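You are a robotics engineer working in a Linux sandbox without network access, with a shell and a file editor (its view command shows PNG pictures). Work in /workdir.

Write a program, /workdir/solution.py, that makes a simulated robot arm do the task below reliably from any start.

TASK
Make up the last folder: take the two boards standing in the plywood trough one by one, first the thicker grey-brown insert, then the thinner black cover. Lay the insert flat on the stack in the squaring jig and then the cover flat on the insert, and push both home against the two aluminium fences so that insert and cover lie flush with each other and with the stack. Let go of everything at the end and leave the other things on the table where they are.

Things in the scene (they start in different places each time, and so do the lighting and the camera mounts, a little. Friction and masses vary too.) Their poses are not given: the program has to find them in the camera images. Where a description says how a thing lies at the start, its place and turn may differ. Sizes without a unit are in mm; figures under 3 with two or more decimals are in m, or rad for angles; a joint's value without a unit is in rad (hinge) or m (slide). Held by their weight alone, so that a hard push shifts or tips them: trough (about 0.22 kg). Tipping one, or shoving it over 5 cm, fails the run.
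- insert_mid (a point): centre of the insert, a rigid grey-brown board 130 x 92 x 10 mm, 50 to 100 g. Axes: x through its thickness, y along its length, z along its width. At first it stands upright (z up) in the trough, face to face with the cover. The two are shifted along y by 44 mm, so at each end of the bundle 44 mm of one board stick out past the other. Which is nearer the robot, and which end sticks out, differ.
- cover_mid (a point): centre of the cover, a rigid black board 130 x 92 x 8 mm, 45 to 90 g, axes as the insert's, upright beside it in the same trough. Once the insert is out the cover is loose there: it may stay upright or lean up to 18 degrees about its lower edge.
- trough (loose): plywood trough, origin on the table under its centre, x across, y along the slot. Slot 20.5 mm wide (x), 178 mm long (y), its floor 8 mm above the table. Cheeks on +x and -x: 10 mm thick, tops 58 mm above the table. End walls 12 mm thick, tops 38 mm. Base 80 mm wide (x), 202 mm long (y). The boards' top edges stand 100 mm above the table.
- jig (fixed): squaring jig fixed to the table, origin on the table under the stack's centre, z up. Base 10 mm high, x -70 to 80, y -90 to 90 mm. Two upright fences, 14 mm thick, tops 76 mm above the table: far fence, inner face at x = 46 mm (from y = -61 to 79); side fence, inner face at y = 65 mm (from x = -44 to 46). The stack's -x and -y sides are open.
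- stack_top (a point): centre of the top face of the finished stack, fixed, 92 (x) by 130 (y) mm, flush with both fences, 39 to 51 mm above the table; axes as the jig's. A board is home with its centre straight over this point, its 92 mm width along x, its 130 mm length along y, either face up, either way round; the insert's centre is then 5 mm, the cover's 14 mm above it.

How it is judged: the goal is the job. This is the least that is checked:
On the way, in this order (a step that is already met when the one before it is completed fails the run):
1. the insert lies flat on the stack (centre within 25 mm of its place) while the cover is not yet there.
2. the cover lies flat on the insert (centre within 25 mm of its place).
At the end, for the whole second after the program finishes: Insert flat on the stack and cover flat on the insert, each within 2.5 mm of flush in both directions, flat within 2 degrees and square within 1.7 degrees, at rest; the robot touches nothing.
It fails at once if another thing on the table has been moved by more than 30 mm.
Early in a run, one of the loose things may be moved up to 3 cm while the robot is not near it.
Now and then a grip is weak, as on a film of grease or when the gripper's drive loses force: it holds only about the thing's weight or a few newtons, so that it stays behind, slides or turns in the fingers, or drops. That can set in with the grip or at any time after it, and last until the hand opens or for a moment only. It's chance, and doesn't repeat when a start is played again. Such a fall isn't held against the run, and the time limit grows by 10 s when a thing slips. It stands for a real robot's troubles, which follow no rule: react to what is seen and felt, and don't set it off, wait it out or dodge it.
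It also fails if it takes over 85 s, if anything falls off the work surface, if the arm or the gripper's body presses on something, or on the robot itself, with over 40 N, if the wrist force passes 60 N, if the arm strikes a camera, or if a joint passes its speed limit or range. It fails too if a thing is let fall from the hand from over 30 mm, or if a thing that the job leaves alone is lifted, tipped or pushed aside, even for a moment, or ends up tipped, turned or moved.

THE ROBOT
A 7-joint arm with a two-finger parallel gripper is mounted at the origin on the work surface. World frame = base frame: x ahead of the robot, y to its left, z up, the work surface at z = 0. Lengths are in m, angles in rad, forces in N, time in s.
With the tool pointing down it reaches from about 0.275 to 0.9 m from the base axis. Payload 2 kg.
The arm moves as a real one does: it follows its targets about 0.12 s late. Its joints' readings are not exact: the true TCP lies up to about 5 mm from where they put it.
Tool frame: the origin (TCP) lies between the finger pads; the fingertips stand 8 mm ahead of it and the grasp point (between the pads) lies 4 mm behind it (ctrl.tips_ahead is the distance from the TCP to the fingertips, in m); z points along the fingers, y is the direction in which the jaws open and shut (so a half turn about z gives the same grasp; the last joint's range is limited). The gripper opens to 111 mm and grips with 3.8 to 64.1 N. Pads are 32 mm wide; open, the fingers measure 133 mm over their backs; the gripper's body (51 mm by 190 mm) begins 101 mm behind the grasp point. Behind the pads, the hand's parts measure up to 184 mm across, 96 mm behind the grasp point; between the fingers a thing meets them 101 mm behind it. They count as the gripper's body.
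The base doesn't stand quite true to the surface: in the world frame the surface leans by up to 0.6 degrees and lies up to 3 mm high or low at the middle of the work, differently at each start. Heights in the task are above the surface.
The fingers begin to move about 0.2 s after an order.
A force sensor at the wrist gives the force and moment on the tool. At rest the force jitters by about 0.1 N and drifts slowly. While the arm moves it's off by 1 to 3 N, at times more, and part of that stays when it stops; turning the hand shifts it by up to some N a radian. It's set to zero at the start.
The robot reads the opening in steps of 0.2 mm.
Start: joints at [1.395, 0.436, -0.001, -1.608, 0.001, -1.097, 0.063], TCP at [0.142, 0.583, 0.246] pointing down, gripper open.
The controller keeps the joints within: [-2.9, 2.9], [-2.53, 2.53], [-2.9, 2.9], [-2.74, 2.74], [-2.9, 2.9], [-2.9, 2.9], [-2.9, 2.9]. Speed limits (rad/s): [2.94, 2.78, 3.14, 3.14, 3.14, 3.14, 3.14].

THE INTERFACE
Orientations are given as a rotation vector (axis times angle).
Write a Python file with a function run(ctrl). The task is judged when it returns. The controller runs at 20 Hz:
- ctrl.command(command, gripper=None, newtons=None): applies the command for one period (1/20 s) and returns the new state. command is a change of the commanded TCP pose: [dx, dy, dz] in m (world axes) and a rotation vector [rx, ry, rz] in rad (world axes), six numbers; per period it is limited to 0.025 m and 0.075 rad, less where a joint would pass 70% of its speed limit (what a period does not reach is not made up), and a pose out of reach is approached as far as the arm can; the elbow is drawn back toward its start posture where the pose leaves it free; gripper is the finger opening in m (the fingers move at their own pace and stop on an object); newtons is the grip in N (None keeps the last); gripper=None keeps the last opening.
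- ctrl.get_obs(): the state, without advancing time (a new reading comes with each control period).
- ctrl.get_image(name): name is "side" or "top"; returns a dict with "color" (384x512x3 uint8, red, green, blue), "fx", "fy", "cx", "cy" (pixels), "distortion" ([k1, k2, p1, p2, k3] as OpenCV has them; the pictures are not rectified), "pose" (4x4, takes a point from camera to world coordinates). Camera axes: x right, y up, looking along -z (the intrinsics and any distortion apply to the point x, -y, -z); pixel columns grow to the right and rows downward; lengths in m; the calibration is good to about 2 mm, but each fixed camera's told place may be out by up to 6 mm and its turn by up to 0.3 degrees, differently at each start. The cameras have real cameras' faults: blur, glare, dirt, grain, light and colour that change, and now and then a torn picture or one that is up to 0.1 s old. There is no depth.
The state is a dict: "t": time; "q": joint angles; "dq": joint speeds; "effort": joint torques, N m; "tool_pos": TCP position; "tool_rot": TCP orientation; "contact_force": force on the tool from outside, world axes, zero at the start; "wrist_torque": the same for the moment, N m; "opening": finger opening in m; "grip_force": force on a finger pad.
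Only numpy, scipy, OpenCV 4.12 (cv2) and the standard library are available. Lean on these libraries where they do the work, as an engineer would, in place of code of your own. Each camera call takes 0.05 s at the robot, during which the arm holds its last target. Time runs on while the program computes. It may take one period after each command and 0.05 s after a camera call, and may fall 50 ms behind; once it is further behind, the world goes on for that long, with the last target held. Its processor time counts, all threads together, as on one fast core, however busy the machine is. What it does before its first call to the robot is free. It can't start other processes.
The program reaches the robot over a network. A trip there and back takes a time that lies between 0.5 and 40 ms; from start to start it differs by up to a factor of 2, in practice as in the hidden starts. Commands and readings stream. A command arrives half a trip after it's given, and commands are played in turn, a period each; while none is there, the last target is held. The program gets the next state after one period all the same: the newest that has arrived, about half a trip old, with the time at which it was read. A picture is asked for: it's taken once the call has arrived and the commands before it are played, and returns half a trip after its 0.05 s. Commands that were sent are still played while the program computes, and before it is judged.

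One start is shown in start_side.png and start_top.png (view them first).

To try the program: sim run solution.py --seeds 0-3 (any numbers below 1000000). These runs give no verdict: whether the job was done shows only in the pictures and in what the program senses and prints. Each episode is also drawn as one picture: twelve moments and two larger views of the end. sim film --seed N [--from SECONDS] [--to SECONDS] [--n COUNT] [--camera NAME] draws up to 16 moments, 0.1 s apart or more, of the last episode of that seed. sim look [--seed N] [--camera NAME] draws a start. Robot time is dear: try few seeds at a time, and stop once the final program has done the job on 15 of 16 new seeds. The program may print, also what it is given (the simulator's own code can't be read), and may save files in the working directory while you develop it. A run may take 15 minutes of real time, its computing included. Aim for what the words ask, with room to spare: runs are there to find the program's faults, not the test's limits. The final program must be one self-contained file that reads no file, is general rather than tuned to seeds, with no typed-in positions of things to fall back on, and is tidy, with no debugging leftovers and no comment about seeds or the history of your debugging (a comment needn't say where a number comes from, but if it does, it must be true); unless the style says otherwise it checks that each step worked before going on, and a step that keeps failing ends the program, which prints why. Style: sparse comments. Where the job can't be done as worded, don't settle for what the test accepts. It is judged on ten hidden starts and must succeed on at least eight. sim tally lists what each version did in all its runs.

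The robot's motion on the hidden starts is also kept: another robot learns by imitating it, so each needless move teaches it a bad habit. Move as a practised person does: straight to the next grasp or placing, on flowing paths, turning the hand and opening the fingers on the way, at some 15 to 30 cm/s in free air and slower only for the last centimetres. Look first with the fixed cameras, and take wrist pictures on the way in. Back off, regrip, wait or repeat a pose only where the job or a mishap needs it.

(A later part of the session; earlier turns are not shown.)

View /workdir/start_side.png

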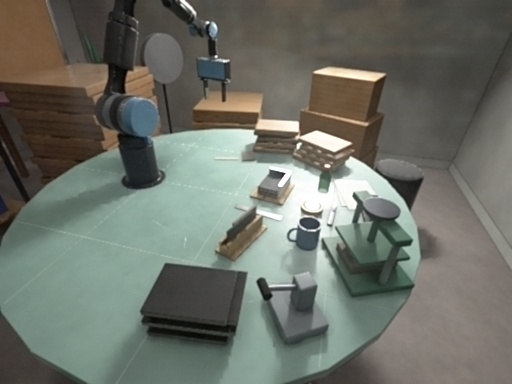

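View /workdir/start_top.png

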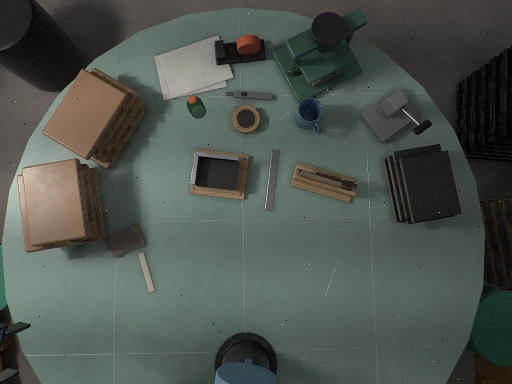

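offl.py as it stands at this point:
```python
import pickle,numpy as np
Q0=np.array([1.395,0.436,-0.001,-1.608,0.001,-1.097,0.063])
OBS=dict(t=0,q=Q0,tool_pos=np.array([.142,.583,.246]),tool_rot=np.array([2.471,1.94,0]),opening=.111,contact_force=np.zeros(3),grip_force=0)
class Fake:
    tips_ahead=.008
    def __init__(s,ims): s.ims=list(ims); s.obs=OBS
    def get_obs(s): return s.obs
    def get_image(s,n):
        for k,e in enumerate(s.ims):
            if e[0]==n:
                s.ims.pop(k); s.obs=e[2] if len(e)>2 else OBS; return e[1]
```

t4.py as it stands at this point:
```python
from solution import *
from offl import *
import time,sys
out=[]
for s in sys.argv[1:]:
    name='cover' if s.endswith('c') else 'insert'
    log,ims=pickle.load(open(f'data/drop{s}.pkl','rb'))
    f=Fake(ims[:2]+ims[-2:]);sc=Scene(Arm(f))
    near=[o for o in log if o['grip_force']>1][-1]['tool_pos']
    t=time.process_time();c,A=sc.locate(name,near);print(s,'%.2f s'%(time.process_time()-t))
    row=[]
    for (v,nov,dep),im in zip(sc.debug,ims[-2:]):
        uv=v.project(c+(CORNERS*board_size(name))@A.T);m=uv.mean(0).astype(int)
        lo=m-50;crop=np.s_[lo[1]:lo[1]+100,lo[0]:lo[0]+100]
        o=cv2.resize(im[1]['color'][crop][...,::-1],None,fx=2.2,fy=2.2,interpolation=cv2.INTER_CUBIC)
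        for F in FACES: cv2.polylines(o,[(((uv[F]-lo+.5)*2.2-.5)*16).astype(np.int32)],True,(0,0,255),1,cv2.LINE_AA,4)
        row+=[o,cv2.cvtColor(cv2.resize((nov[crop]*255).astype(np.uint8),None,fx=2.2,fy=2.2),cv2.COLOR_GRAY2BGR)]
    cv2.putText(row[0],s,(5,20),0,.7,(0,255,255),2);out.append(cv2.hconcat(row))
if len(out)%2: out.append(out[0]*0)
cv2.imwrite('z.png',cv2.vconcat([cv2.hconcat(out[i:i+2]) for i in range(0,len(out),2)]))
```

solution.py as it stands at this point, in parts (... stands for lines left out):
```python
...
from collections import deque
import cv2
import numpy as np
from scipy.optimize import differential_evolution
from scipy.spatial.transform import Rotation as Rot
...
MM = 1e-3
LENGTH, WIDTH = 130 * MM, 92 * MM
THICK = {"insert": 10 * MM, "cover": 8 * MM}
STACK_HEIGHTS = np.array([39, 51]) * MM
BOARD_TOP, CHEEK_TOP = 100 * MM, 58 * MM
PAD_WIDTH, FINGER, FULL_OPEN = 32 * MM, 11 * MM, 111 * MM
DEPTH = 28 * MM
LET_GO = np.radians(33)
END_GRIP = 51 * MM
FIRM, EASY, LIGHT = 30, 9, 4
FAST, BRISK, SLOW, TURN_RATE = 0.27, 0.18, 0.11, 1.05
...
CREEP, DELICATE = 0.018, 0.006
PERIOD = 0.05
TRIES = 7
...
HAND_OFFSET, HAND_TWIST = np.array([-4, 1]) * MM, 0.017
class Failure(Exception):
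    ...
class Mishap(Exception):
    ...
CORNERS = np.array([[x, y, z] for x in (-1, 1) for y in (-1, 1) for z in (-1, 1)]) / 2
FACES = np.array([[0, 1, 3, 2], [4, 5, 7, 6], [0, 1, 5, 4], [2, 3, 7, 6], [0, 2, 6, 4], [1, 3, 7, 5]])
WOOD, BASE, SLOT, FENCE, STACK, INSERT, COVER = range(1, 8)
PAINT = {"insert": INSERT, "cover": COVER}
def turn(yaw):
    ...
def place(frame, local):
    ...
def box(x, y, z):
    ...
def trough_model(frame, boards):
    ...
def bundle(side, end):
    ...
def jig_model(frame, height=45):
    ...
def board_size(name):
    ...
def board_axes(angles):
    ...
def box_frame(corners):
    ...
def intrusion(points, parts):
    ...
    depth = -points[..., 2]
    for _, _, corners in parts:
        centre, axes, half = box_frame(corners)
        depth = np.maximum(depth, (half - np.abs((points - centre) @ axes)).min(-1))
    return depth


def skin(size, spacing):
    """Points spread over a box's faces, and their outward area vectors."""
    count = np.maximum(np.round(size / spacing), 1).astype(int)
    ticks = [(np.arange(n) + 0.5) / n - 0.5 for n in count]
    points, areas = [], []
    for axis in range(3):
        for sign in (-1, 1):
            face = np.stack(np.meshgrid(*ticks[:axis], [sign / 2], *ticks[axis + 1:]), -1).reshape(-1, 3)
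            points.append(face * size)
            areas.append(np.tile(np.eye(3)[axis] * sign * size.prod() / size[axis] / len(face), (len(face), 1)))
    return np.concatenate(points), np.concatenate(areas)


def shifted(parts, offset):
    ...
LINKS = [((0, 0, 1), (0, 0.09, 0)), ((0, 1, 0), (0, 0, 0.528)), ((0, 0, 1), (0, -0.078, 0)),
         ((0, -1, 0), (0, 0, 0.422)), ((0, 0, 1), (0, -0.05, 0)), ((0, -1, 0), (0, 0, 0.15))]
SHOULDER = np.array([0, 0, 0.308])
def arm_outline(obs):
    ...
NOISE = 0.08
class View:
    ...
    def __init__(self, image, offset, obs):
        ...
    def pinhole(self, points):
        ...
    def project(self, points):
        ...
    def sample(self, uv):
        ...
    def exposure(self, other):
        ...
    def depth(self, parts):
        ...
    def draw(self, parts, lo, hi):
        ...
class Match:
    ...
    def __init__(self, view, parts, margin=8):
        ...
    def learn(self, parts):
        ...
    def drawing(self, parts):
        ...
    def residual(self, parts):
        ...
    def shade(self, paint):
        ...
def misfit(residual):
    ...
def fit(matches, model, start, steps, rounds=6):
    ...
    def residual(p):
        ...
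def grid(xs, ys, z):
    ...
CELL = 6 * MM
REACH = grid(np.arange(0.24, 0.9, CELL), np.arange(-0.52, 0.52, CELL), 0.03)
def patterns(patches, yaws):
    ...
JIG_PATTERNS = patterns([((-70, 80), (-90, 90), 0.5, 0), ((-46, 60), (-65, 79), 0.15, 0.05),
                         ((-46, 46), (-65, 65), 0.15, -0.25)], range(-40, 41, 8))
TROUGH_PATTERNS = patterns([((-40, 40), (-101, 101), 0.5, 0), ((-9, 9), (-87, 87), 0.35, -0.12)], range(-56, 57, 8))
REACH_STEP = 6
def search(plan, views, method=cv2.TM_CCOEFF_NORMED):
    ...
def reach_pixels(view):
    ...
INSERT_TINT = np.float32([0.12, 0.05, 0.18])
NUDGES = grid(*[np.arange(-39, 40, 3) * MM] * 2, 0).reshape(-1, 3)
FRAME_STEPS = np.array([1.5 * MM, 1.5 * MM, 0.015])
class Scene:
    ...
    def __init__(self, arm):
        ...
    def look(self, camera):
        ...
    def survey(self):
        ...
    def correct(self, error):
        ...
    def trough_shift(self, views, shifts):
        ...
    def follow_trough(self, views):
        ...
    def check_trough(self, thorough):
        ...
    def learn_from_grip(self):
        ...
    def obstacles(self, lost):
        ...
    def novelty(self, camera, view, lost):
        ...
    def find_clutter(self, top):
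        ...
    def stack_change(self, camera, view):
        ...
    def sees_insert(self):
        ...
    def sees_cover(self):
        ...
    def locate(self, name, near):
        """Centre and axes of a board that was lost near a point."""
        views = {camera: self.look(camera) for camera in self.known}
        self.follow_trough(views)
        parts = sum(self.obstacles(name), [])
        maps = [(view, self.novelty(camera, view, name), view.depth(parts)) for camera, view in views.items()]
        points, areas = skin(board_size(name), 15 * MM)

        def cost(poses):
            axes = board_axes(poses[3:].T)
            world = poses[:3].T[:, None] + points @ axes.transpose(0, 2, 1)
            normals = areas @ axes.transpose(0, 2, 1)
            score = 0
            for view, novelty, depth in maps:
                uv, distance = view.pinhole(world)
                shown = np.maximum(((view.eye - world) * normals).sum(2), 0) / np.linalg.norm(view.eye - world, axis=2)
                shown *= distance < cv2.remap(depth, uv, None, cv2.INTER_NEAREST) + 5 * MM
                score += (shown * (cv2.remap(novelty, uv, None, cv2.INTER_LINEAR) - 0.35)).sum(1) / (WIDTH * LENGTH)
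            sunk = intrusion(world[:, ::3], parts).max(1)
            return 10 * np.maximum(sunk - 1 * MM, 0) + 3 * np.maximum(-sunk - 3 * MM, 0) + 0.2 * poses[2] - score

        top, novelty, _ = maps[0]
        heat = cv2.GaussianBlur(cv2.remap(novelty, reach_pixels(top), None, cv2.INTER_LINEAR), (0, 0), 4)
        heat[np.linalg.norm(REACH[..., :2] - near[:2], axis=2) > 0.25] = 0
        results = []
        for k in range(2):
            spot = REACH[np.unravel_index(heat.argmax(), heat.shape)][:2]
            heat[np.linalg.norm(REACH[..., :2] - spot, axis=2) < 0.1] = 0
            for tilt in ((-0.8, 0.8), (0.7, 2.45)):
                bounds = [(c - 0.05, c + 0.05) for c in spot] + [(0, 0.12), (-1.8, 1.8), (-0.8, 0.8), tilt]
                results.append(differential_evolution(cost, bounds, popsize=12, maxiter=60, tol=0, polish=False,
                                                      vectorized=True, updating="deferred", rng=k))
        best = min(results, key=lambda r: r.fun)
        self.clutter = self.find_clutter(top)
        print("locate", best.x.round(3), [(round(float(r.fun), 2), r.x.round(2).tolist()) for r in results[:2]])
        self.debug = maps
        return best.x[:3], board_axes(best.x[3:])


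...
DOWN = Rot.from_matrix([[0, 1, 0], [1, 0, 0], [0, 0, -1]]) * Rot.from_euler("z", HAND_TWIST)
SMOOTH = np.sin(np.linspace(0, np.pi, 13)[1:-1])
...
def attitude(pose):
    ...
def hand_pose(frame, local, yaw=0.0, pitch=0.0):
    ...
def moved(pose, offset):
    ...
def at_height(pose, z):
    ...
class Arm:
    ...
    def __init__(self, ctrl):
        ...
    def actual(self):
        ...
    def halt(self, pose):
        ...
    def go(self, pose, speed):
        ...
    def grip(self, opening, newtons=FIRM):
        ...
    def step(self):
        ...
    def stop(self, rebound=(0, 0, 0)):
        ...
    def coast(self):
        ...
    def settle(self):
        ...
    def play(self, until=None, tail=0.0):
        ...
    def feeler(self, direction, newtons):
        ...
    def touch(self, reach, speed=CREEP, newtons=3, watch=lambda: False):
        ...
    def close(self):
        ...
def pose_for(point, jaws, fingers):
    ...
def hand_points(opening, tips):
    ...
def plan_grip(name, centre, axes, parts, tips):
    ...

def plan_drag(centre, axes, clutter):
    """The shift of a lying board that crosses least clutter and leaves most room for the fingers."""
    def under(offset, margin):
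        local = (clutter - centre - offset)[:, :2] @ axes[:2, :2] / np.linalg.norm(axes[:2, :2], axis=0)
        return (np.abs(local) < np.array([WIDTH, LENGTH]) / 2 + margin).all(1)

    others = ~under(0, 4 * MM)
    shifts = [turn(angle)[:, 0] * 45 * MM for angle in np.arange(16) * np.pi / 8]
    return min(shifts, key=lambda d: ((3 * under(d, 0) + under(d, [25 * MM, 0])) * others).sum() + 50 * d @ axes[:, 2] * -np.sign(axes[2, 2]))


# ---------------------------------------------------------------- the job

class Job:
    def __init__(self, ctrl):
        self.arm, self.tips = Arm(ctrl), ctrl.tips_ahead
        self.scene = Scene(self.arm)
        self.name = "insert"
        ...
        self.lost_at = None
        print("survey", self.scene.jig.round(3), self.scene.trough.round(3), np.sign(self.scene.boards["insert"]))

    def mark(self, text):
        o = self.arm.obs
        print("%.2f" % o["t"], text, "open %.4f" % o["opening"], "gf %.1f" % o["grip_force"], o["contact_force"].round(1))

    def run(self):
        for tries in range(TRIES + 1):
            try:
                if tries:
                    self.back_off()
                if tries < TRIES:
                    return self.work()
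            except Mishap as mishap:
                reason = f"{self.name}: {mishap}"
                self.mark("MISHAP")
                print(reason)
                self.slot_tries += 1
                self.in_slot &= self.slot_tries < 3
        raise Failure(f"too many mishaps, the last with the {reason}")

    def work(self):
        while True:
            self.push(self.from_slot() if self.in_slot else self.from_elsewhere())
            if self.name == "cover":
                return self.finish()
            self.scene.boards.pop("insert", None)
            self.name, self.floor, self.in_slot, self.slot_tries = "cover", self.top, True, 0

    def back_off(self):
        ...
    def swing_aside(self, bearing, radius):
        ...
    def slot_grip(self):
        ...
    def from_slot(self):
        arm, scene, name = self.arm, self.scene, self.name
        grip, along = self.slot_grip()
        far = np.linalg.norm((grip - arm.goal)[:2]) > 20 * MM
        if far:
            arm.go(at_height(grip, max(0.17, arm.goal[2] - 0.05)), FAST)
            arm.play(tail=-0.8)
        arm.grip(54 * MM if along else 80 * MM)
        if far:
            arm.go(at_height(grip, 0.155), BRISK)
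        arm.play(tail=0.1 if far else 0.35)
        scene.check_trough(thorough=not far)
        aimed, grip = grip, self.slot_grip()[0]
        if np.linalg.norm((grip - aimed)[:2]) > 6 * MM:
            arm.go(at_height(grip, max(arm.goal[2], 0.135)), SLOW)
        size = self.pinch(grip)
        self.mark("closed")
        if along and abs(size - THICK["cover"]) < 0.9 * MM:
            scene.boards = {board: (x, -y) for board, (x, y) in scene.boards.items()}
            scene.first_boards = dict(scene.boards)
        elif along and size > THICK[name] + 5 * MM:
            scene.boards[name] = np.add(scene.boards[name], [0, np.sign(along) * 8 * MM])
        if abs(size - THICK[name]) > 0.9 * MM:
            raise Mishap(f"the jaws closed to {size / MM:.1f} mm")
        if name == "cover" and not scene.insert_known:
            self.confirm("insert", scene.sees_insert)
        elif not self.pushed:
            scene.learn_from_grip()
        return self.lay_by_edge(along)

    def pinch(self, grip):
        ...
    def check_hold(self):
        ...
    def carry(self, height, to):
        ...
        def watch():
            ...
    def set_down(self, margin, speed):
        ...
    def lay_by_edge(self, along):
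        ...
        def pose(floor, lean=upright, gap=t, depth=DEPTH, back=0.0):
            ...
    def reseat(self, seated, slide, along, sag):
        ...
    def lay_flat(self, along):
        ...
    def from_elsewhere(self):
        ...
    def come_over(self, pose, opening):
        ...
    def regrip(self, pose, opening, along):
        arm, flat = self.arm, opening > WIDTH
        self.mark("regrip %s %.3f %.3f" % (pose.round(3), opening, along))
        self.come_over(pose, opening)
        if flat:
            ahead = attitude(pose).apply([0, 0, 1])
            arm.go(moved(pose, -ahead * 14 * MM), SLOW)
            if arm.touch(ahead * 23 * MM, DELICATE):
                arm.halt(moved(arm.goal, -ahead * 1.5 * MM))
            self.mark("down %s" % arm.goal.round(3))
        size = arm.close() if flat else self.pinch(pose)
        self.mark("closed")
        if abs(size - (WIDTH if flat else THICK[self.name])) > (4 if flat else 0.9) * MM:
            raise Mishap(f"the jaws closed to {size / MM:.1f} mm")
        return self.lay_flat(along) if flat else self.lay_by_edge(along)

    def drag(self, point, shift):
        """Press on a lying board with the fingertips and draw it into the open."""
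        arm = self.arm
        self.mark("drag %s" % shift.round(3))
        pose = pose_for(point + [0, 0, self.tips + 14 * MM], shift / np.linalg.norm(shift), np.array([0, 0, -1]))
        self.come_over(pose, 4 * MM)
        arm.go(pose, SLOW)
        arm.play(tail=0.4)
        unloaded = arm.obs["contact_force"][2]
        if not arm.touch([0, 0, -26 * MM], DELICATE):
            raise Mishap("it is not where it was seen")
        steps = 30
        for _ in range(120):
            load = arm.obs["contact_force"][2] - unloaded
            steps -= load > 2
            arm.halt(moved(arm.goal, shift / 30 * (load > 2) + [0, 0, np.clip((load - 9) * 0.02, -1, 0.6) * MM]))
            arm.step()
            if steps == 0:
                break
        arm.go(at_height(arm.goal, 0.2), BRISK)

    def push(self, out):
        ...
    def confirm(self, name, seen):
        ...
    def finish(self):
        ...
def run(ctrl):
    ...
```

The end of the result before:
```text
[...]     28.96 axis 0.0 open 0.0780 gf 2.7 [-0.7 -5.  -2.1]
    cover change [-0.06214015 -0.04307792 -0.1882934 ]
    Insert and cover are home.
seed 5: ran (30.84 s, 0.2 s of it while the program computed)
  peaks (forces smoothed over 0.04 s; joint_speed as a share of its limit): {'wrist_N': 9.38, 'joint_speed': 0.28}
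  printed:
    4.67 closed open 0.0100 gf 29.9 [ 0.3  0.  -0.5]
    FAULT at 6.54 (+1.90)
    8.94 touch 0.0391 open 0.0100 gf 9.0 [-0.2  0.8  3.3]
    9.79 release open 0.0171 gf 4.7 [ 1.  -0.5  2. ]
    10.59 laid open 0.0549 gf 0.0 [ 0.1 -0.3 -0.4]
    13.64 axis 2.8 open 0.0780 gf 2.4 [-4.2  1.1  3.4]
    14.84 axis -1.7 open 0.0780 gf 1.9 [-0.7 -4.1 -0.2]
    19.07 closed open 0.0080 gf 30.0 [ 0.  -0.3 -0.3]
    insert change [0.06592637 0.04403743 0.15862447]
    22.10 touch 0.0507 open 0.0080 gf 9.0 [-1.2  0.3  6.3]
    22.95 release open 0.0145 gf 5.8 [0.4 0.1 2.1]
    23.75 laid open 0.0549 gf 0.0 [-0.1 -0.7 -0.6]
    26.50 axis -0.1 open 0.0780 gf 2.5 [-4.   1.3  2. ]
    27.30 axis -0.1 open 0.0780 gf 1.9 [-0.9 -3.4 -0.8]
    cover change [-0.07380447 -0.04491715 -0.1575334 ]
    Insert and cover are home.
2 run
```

```bash
cd /workdir; ls -t pics | head -8; cat > t6.py <<'E'
import pickle,cv2,numpy as np,sys
out=[]
for s in sys.argv[1:]:
    log,ims=pickle.load(open(f'data/{s}.pkl','rb'))
    for k in range(2,len(ims)-1):
        if ims[k][0]=='top' and ims[k+1][0]=='side' and ims[k][2]['tool_pos'][2]>.21 and ims[k+1][2]['t']-ims[k][2]['t']<.3:
            o=cv2.hconcat([cv2.resize(ims[k][1]['color'][130:250,160:350,::-1],None,fx=2.5,fy=2.5,interpolation=cv2.INTER_CUBIC),cv2.resize(ims[k+1][1]['color'][150:270,190:330,::-1],None,fx=2.5,fy=2.5,interpolation=cv2.INTER_CUBIC)])
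            cv2.putText(o,s+' %.0f'%ims[k][2]['t'],(5,20),0,.7,(0,255,255),2);out.append(o)
if len(out)%2: out.append(out[0]*0)
cv2.imwrite('z.png',cv2.vconcat([cv2.hconcat(out[i:i+2]) for i in range(0,len(out),2)]))
E
python3 t6.py cdrop26 cdrop28 cdrop29 run21; cp $(ls -t pics/film_*_27.png | head -1) z2.png
```

View /workdir/z.png

View /workdir/z2.png

```text
film_63_5.png
film_63_4.png
film_61_29.png
film_61_28.png
film_61_27.png
film_61_26.png
film_57_17.png
film_56_14.png
```

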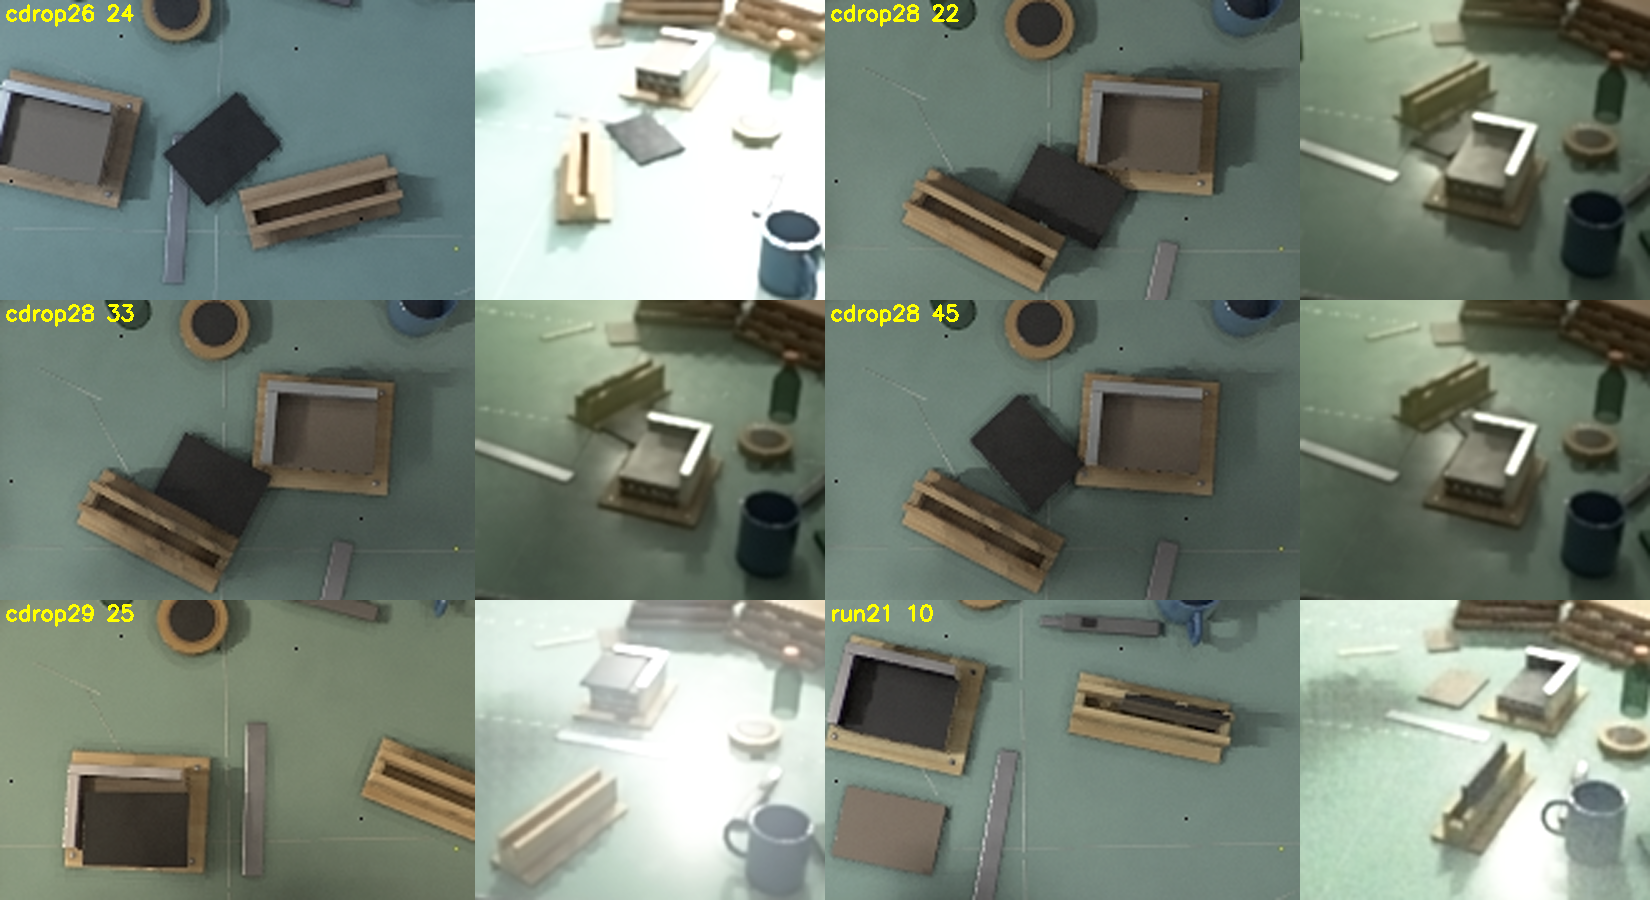

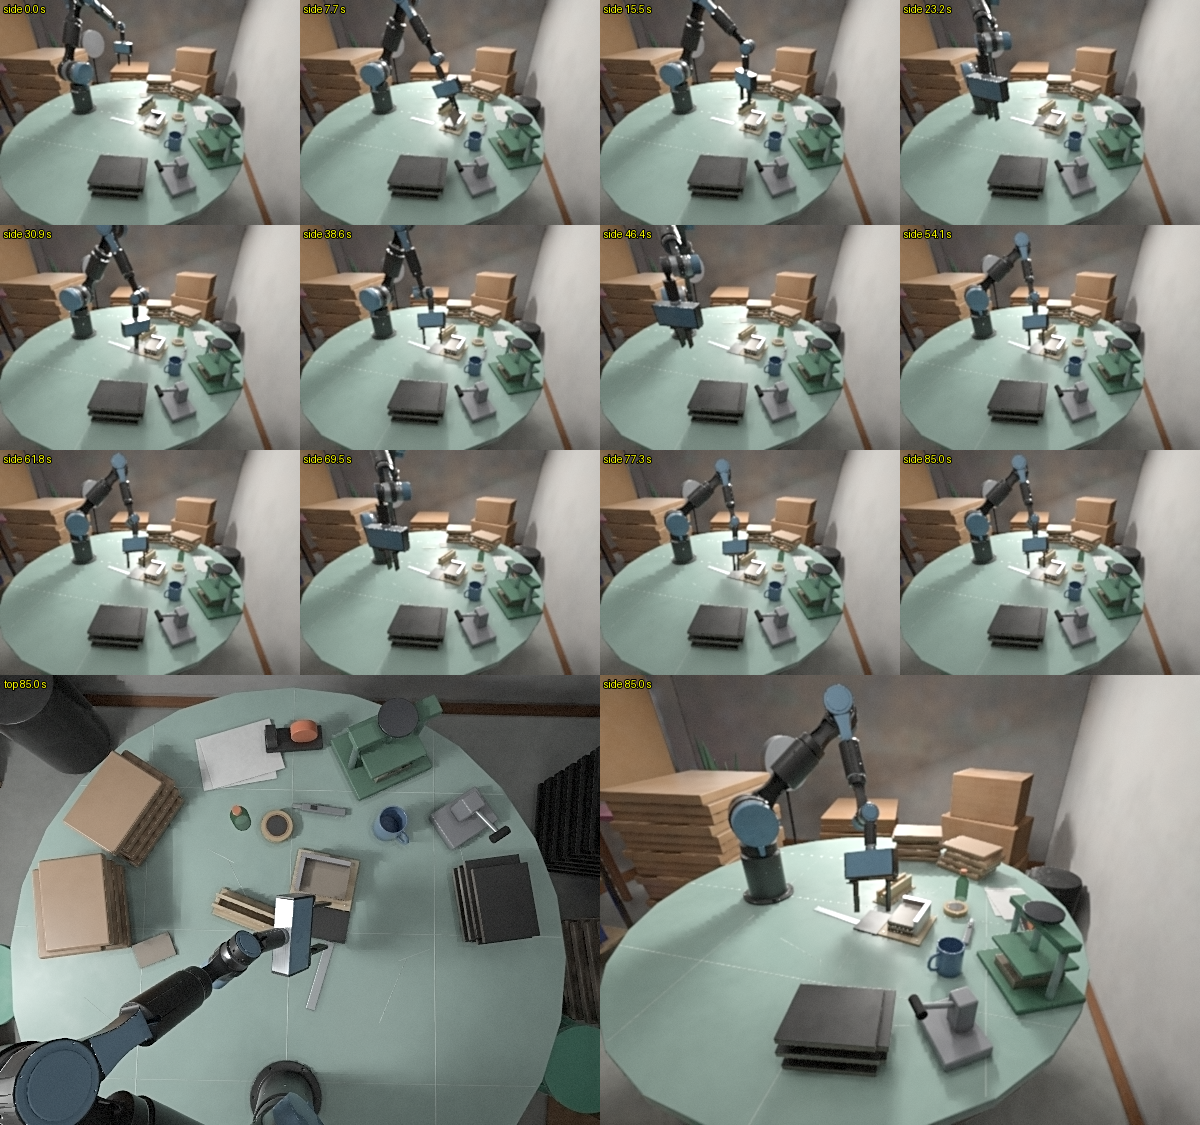

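```bash
cd /workdir; python3 - <<'E'
s=open('solution.py').read()
def rep(a,b):
    global s
    assert s.count(a)==1,(s.count(a),a)
    s=s.replace(a,b)
def between(a,b,new):
    global s
    i=s.index(a);j=s.index(b,i);s=s[:i]+new+s[j:]
between("        parts = sum(self.obstacles(name), [])\n        maps","        heat = cv2",'''        parts = sum(self.obstacles(name), [])
        # Glare often makes a lying board look like the table from the side, so no change there says little.
        maps = [(view, self.novelty(camera, view, name) - (0.4 if camera == "top" else 0.15), view.depth(parts))
                for camera, view in views.items()]
        points, areas = skin(board_size(name), 15 * MM)

        def cost(poses, near_parts):
            centres, axes = poses[:3].T, board_axes(poses[3:].T)
            world = centres[:, None] + points @ axes.transpose(0, 2, 1)
            normals = areas @ axes.transpose(0, 2, 1)
            score = 0
            for view, novelty, depth in maps:
                uv, distance = view.pinhole(world)
                shown = np.maximum(((view.eye - world) * normals).sum(2), 0) / np.linalg.norm(view.eye - world, axis=2)
                shown *= distance < cv2.remap(depth, uv, None, cv2.INTER_NEAREST) + 5 * MM
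                score += (shown * cv2.remap(novelty, uv, None, cv2.INTER_LINEAR)).sum(1) / (WIDTH * LENGTH)
            return unrest(name, centres, axes, near_parts) + 0.3 * poses[2] - score

        top, novelty, _ = maps[0]
''')
rep("heat[np.linalg.norm(REACH[..., :2] - near[:2], axis=2) > 0.25] = 0","heat[np.linalg.norm(REACH[..., :2] - near[:2], axis=2) > 0.25] = -1")
rep("heat[np.linalg.norm(REACH[..., :2] - spot, axis=2) < 0.1] = 0","heat[np.linalg.norm(REACH[..., :2] - spot, axis=2) < 0.1] = -1\n            near_parts = [part for part in parts if intrusion(np.r_[spot, 1], [part], False) > -1.13]")
s=s.replace("\n            near_parts = [part for part in parts if intrusion(np.r_[spot, 1], [part], False) > -1.13]","\n            near_parts = [part for part in parts if np.linalg.norm(part[2].mean(0)[:2] - spot) < 0.22]")
rep("differential_evolution(cost, bounds, popsize","differential_evolution(cost, bounds, (near_parts,), popsize")
rep('''def skin(size''','''def unrest(name, centres, axes, parts):
    """A penalty for board poses that sink into something or that nothing would hold up."""
    half = THICK[name] / 2
    sheet = grid(np.linspace(-1, 1, 8) * (WIDTH / 2 - half), np.linspace(-1, 1, 10) * (LENGTH / 2 - half), 0)
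    arms = sheet.reshape(-1, 3) @ axes.transpose(0, 2, 1)
    gap = -intrusion(centres[:, None] + arms, parts) - half
    bearings = np.array([turn(angle)[:, 0] for angle in np.arange(8) * np.pi / 4])
    support = (arms @ bearings.T - 5 * np.maximum(gap - 3 * MM, 0)[..., None]).max(1).min(1)
    return 10 * np.maximum(-gap.min(1) - 1 * MM, 0) + 3 * np.maximum(-support - half, 0)


def skin(size''')
between("    others = ~under(0","# ---------------------------------------------------------------- the job",'''    def cost(shift):
        crossed = 3 * (under(shift, 0) | under(shift / 2, 0)) + under(shift, [24 * MM, -20 * MM])
        return crossed[others].sum() + 40 * np.linalg.norm(shift) - 100 * shift @ axes[:, 2] * np.sign(axes[2, 2])

    others = ~under(0, 4 * MM)
    return min((turn(k * np.pi / 12)[:, 0] * length for k in range(24) for length in (0.03, 0.05, 0.075)), key=cost)


''')
rep('''        steps = 30
        for _ in range(120):
            load = arm.obs["contact_force"][2] - unloaded
            steps -= load > 2
            arm.halt(moved(arm.goal, shift / 30 * (load > 2) + [0, 0, np.clip((load - 9) * 0.02, -1, 0.6) * MM]))
            arm.step()
            if steps == 0:
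                break
''','''        steps = left = round(np.linalg.norm(shift) / (1.6 * MM))
        for _ in range(120):
            load = arm.obs["contact_force"][2] - unloaded
            left -= load > 2
            arm.halt(moved(arm.goal, shift / steps * (load > 2) + [0, 0, min((load - 9) * 0.02, 0.6) * MM]))
            arm.step()
            if left == 0:
                break
''')
between("    def run(self):\n        for tries","    def work(self)",'''    def run(self):
        mishaps = []
        while True:
            try:
                if mishaps:
                    self.back_off()
                    if mishaps.count(mishaps[-1]) > REPEATS or len(mishaps) > 2 * REPEATS + 2:
                        self.arm.settle()
                        raise Failure(f"it keeps going wrong ({mishaps[-1]})")
                return self.work()
            except Mishap as mishap:
                mishaps.append(f"{self.name}: {mishap}")
                self.mark("MISHAP")
                print(mishaps[-1])
                self.slot_tries += 1
                self.in_slot &= self.slot_tries < 3

''')
rep("TRIES = 7","REPEATS = 3")
s=s.replace("{size / MM:.1f} mm","{size / MM:.0f} mm")
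open('solution.py','w').write(s)
E
cat > t4.py <<'E'
from solution import *
from offl import *
import time,sys
out=[];blank=sys.argv[1]=='b'
for s in sys.argv[2:]:
    name='cover' if s.startswith('c') else 'insert'
    log,ims=pickle.load(open(f'data/{s}.pkl','rb'))
    for k in range(2,len(ims)-1):
        if not(ims[k][0]=='top' and ims[k+1][0]=='side' and ims[k][2]['tool_pos'][2]>.21 and ims[k+1][2]['t']-ims[k][2]['t']<.3): continue
        f=Fake(ims[:2]);sc=Scene(Arm(f))
        if name=='cover':
            f.ims=[[e for e in ims[2:] if e[0]=='top' and e[2]['opening']<.009][0]];sc.sees_insert();sc.boards.pop('insert')
        f.ims=[ims[k],('side',ims[1][1],ims[k+1][2]) if blank else ims[k+1]]
        near=[o for o in log if o['grip_force']>1 and o['t']<ims[k][2]['t']][-1]['tool_pos']
        t=time.process_time();c,A=sc.locate(name,near);pl=plan_grip(name,c,A,sum(sc.obstacles(name),[]),.008)
        print(s,'%.2f s'%(time.process_time()-t),(pl[0].round(2),pl[1:]) if pl else plan_drag(c,A,sc.clutter).round(3))
        row=[]
        for (v,nov,dep),im in zip(sc.debug,ims[k:k+2]):
            uv=v.project(c+(CORNERS*board_size(name))@A.T);m=uv.mean(0).astype(int)
            lo=m-50;crop=np.s_[lo[1]:lo[1]+100,lo[0]:lo[0]+100]
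            o=cv2.resize(im[1]['color'][crop][...,::-1],None,fx=2,fy=2,interpolation=cv2.INTER_CUBIC)
            for F in FACES: cv2.polylines(o,[(((uv[F]-lo+.5)*2-.5)*16).astype(np.int32)],True,(0,0,255),1,cv2.LINE_AA,4)
            row+=[o]
        cv2.putText(row[0],s,(5,20),0,.7,(0,255,255),2);out.append(cv2.hconcat(row))
while len(out)%4: out.append(out[0]*0)
cv2.imwrite('z.png',cv2.vconcat([cv2.hconcat(out[i:i+4]) for i in range(0,len(out),4)]))
E
export OMP_NUM_THREADS=1; python3 t4.py b drop14 drop15 drop19 drop21 cdrop26 cdrop28 cdrop29 | grep -v -e refit -e change| cut -c1-75; echo;  python3 t4.py n drop13 drop14 drop15 drop16 drop17 drop18 drop19 drop21 cdrop26 cdrop28 cdrop29 | grep -v -e refit -e change | cut -c1-175
```

View /workdir/z.png

```text
locate [0.507 0.064 0.014 1.796 0.008 0.231] [(-0.45, [0.51, 0.06, 0.01, 1.
drop14 5.00 s (array([ 0.51,  0.07,  0.02, -1.33,  0.23, -0.01]), (0.111, n
locate [ 0.537  0.028  0.012 -1.491  0.021 -0.171] [(-0.43, [0.54, 0.03, 0.
drop15 2.42 s (array([ 0.54,  0.03,  0.02, -1.48,  0.17,  0.02]), (0.111, n
locate [ 0.472  0.098  0.062 -0.313  0.004 -0.679] [(-0.2, [0.47, 0.1, 0.06
drop19 2.12 s (array([ 0.47,  0.1 ,  0.07, -0.29,  0.68, -0.01]), (0.111, n
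locate [ 0.518  0.184  0.013 -0.23  -0.068 -0.122] [(-0.45, [0.52, 0.18, 0.
drop21 2.14 s (array([ 0.52,  0.18,  0.02, -0.2 , -0.  ,  0.  ]), (0.111, n
locate [ 0.567 -0.007  0.015  0.738 -0.142  0.07 ] [(-0.36, [0.57, -0.01, 0
cdrop26 3.39 s (array([ 0.57, -0.01,  0.02,  0.74, -0.07, -0.14]), (0.111, 
locate [ 0.535 -0.024  0.013 -0.428 -0.114 -0.082] [(-0.32, [0.53, -0.02, 0
cdrop28 3.45 s [0.038 0.065 0.   ]
locate [ 0.547  0.016  0.009 -0.479 -0.055 -0.039] [(-0.4, [0.55, 0.02, 0.0
cdrop28 2.78 s [0.053 0.053 0.   ]
locate [ 0.59   0.031  0.008 -0.811 -0.03  -0.073] [(-0.46, [0.59, 0.03, 0.
cdrop28 2.76 s (array([ 0.59,  0.03,  0.02, -0.79, -0.  ,  0.  ]), (0.111, 
locate [ 0.48   0.113  0.053 -0.056  0.015 -0.001] [(-0.47, [0.48, 0.11, 0.
cdrop29 2.19 s [-0.03  0.    0.  ]

locate [ 0.59   0.228  0.061 -0.044  0.071  1.547] [(0.12, [0.6, 0.27, 0.04, -0.08, -0.79, -0.0]), (-0.04, [0.59, 0.23, 0.06, -0.04, 0.07, 1.55])]
drop13 3.23 s (array([ 0.59,  0.23,  0.09, -0.03,  0.02,  0.07]), (0.06, np.float64(0.0)))
locate [ 0.508  0.063  0.007 -1.366  0.005  0.057] [(-0.8, [0.51, 0.06, 0.01, -1.37, 0.0, 0.06]), (-0.66, [0.51, 0.06, 0.03, -1.29, 0.0, 0.7])]
drop14 3.61 s (array([ 0.51,  0.06,  0.01, -1.35, -0.  ,  0.  ]), (0.111, np.float64(0.0)))
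locate [ 0.537  0.027  0.006 -1.505  0.002  0.045] [(-0.82, [0.54, 0.03, 0.01, -1.5, 0.0, 0.05]), (-0.64, [0.54, 0.02, 0.03, -1.33, 0.0, 0.7])]
drop15 3.18 s (array([ 0.54,  0.03,  0.01, -1.49, -0.  ,  0.  ]), (0.111, np.float64(0.0)))
locate [0.59  0.2   0.083 0.101 0.253 1.366] [(-0.0, [0.58, 0.17, 0.11, -0.54, -0.8, 0.8]), (-0.08, [0.59, 0.2, 0.08, 0.1, 0.25, 1.37])]
drop16 3.37 s (array([0.59, 0.19, 0.11, 0.07, 0.2 , 0.26]), (0.06, np.float64(0.0)))
locate [ 0.56  -0.079  0.045  1.301 -0.     1.593] [(-0.07, [0.57, -0.05, 0.01, 0.03, 0.14, 0.01]), (-0.11, [0.56, -0.08, 0.05, 1.3, -0.0, 1.59])]
drop17 2.02 s (array([ 0.56, -0.08,  0.07, -1.82,  0.02, -0.  ]), (0.06, np.float64(0.0)))
locate [ 0.498 -0.228  0.053 -0.332 -0.004  1.559] [(0.07, [0.5, -0.24, 0.1, 0.18, 0.79, 0.79]), (-0.14, [0.5, -0.23, 0.05, -0.33, -0.0, 1.56])]
drop18 2.95 s (array([ 0.5 , -0.23,  0.08, -0.31,  0.01, -0.  ]), (0.06, np.float64(-0.0)))
locate [ 0.463  0.102  0.056 -0.324  0.113 -0.038] [(-0.42, [0.46, 0.1, 0.06, -0.32, 0.11, -0.04]), (-0.35, [0.48, 0.09, 0.07, -0.36, 0.0, 0.82])]
drop19 2.03 s (array([ 0.46,  0.1 ,  0.06, -0.31, -0.  ,  0.  ]), (0.111, np.float64(0.0)))
locate [ 0.519  0.185  0.005 -0.238  0.013  0.009] [(-0.66, [0.52, 0.18, 0.01, -0.24, 0.01, 0.01]), (-0.5, [0.52, 0.18, 0.03, -0.39, -0.0, 0.7])]
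drop21 2.18 s [-0.029  0.008  0.   ]
locate [ 0.569 -0.006  0.004  0.733  0.012 -0.002] [(-0.56, [0.57, -0.01, 0.0, 0.73, 0.01, -0.0]), (-0.37, [0.56, -0.01, 0.03, 0.6, -0.0, 2.45])]
cdrop26 2.40 s (array([ 0.59, -0.03,  0.01,  0.75, -0.  ,  0.  ]), (0.111, np.float64(-0.038)))
locate [ 0.534 -0.026  0.012 -0.456  0.012 -0.072] [(-0.39, [0.53, -0.03, 0.01, -0.46, 0.01, -0.07]), (-0.29, [0.53, -0.02, 0.03, -0.58, -0.05, 2.45])]
cdrop28 2.68 s (array([ 0.55,  0.01,  0.02, -0.44, -0.  ,  0.  ]), (0.111, np.float64(0.038)))
locate [ 0.548  0.016  0.009 -0.469 -0.001 -0.127] [(-0.44, [0.55, 0.02, 0.01, -0.47, -0.0, -0.13]), (-0.34, [0.55, 0.01, 0.03, -0.5, 0.01, 2.45])]
cdrop28 2.71 s [0.053 0.053 0.   ]
locate [ 0.59   0.032  0.009 -0.776 -0.056 -0.03 ] [(-0.48, [0.59, 0.03, 0.01, -0.78, -0.06, -0.03]), (-0.39, [0.59, 0.03, 0.03, -0.8, 0.07, 2.45])]
cdrop28 2.76 s (array([ 0.59,  0.03,  0.02, -0.76, -0.  ,  0.  ]), (0.111, np.float64(-0.0)))
locate [ 0.479  0.112  0.052 -0.047 -0.001 -0.   ] [(-0.46, [0.48, 0.11, 0.05, -0.05, -0.0, -0.0]), (-0.22, [0.49, 0.09, 0.08, 0.9, 0.0, 2.45])]
cdrop29 2.93 s [-0.03  0.    0.  ]
```

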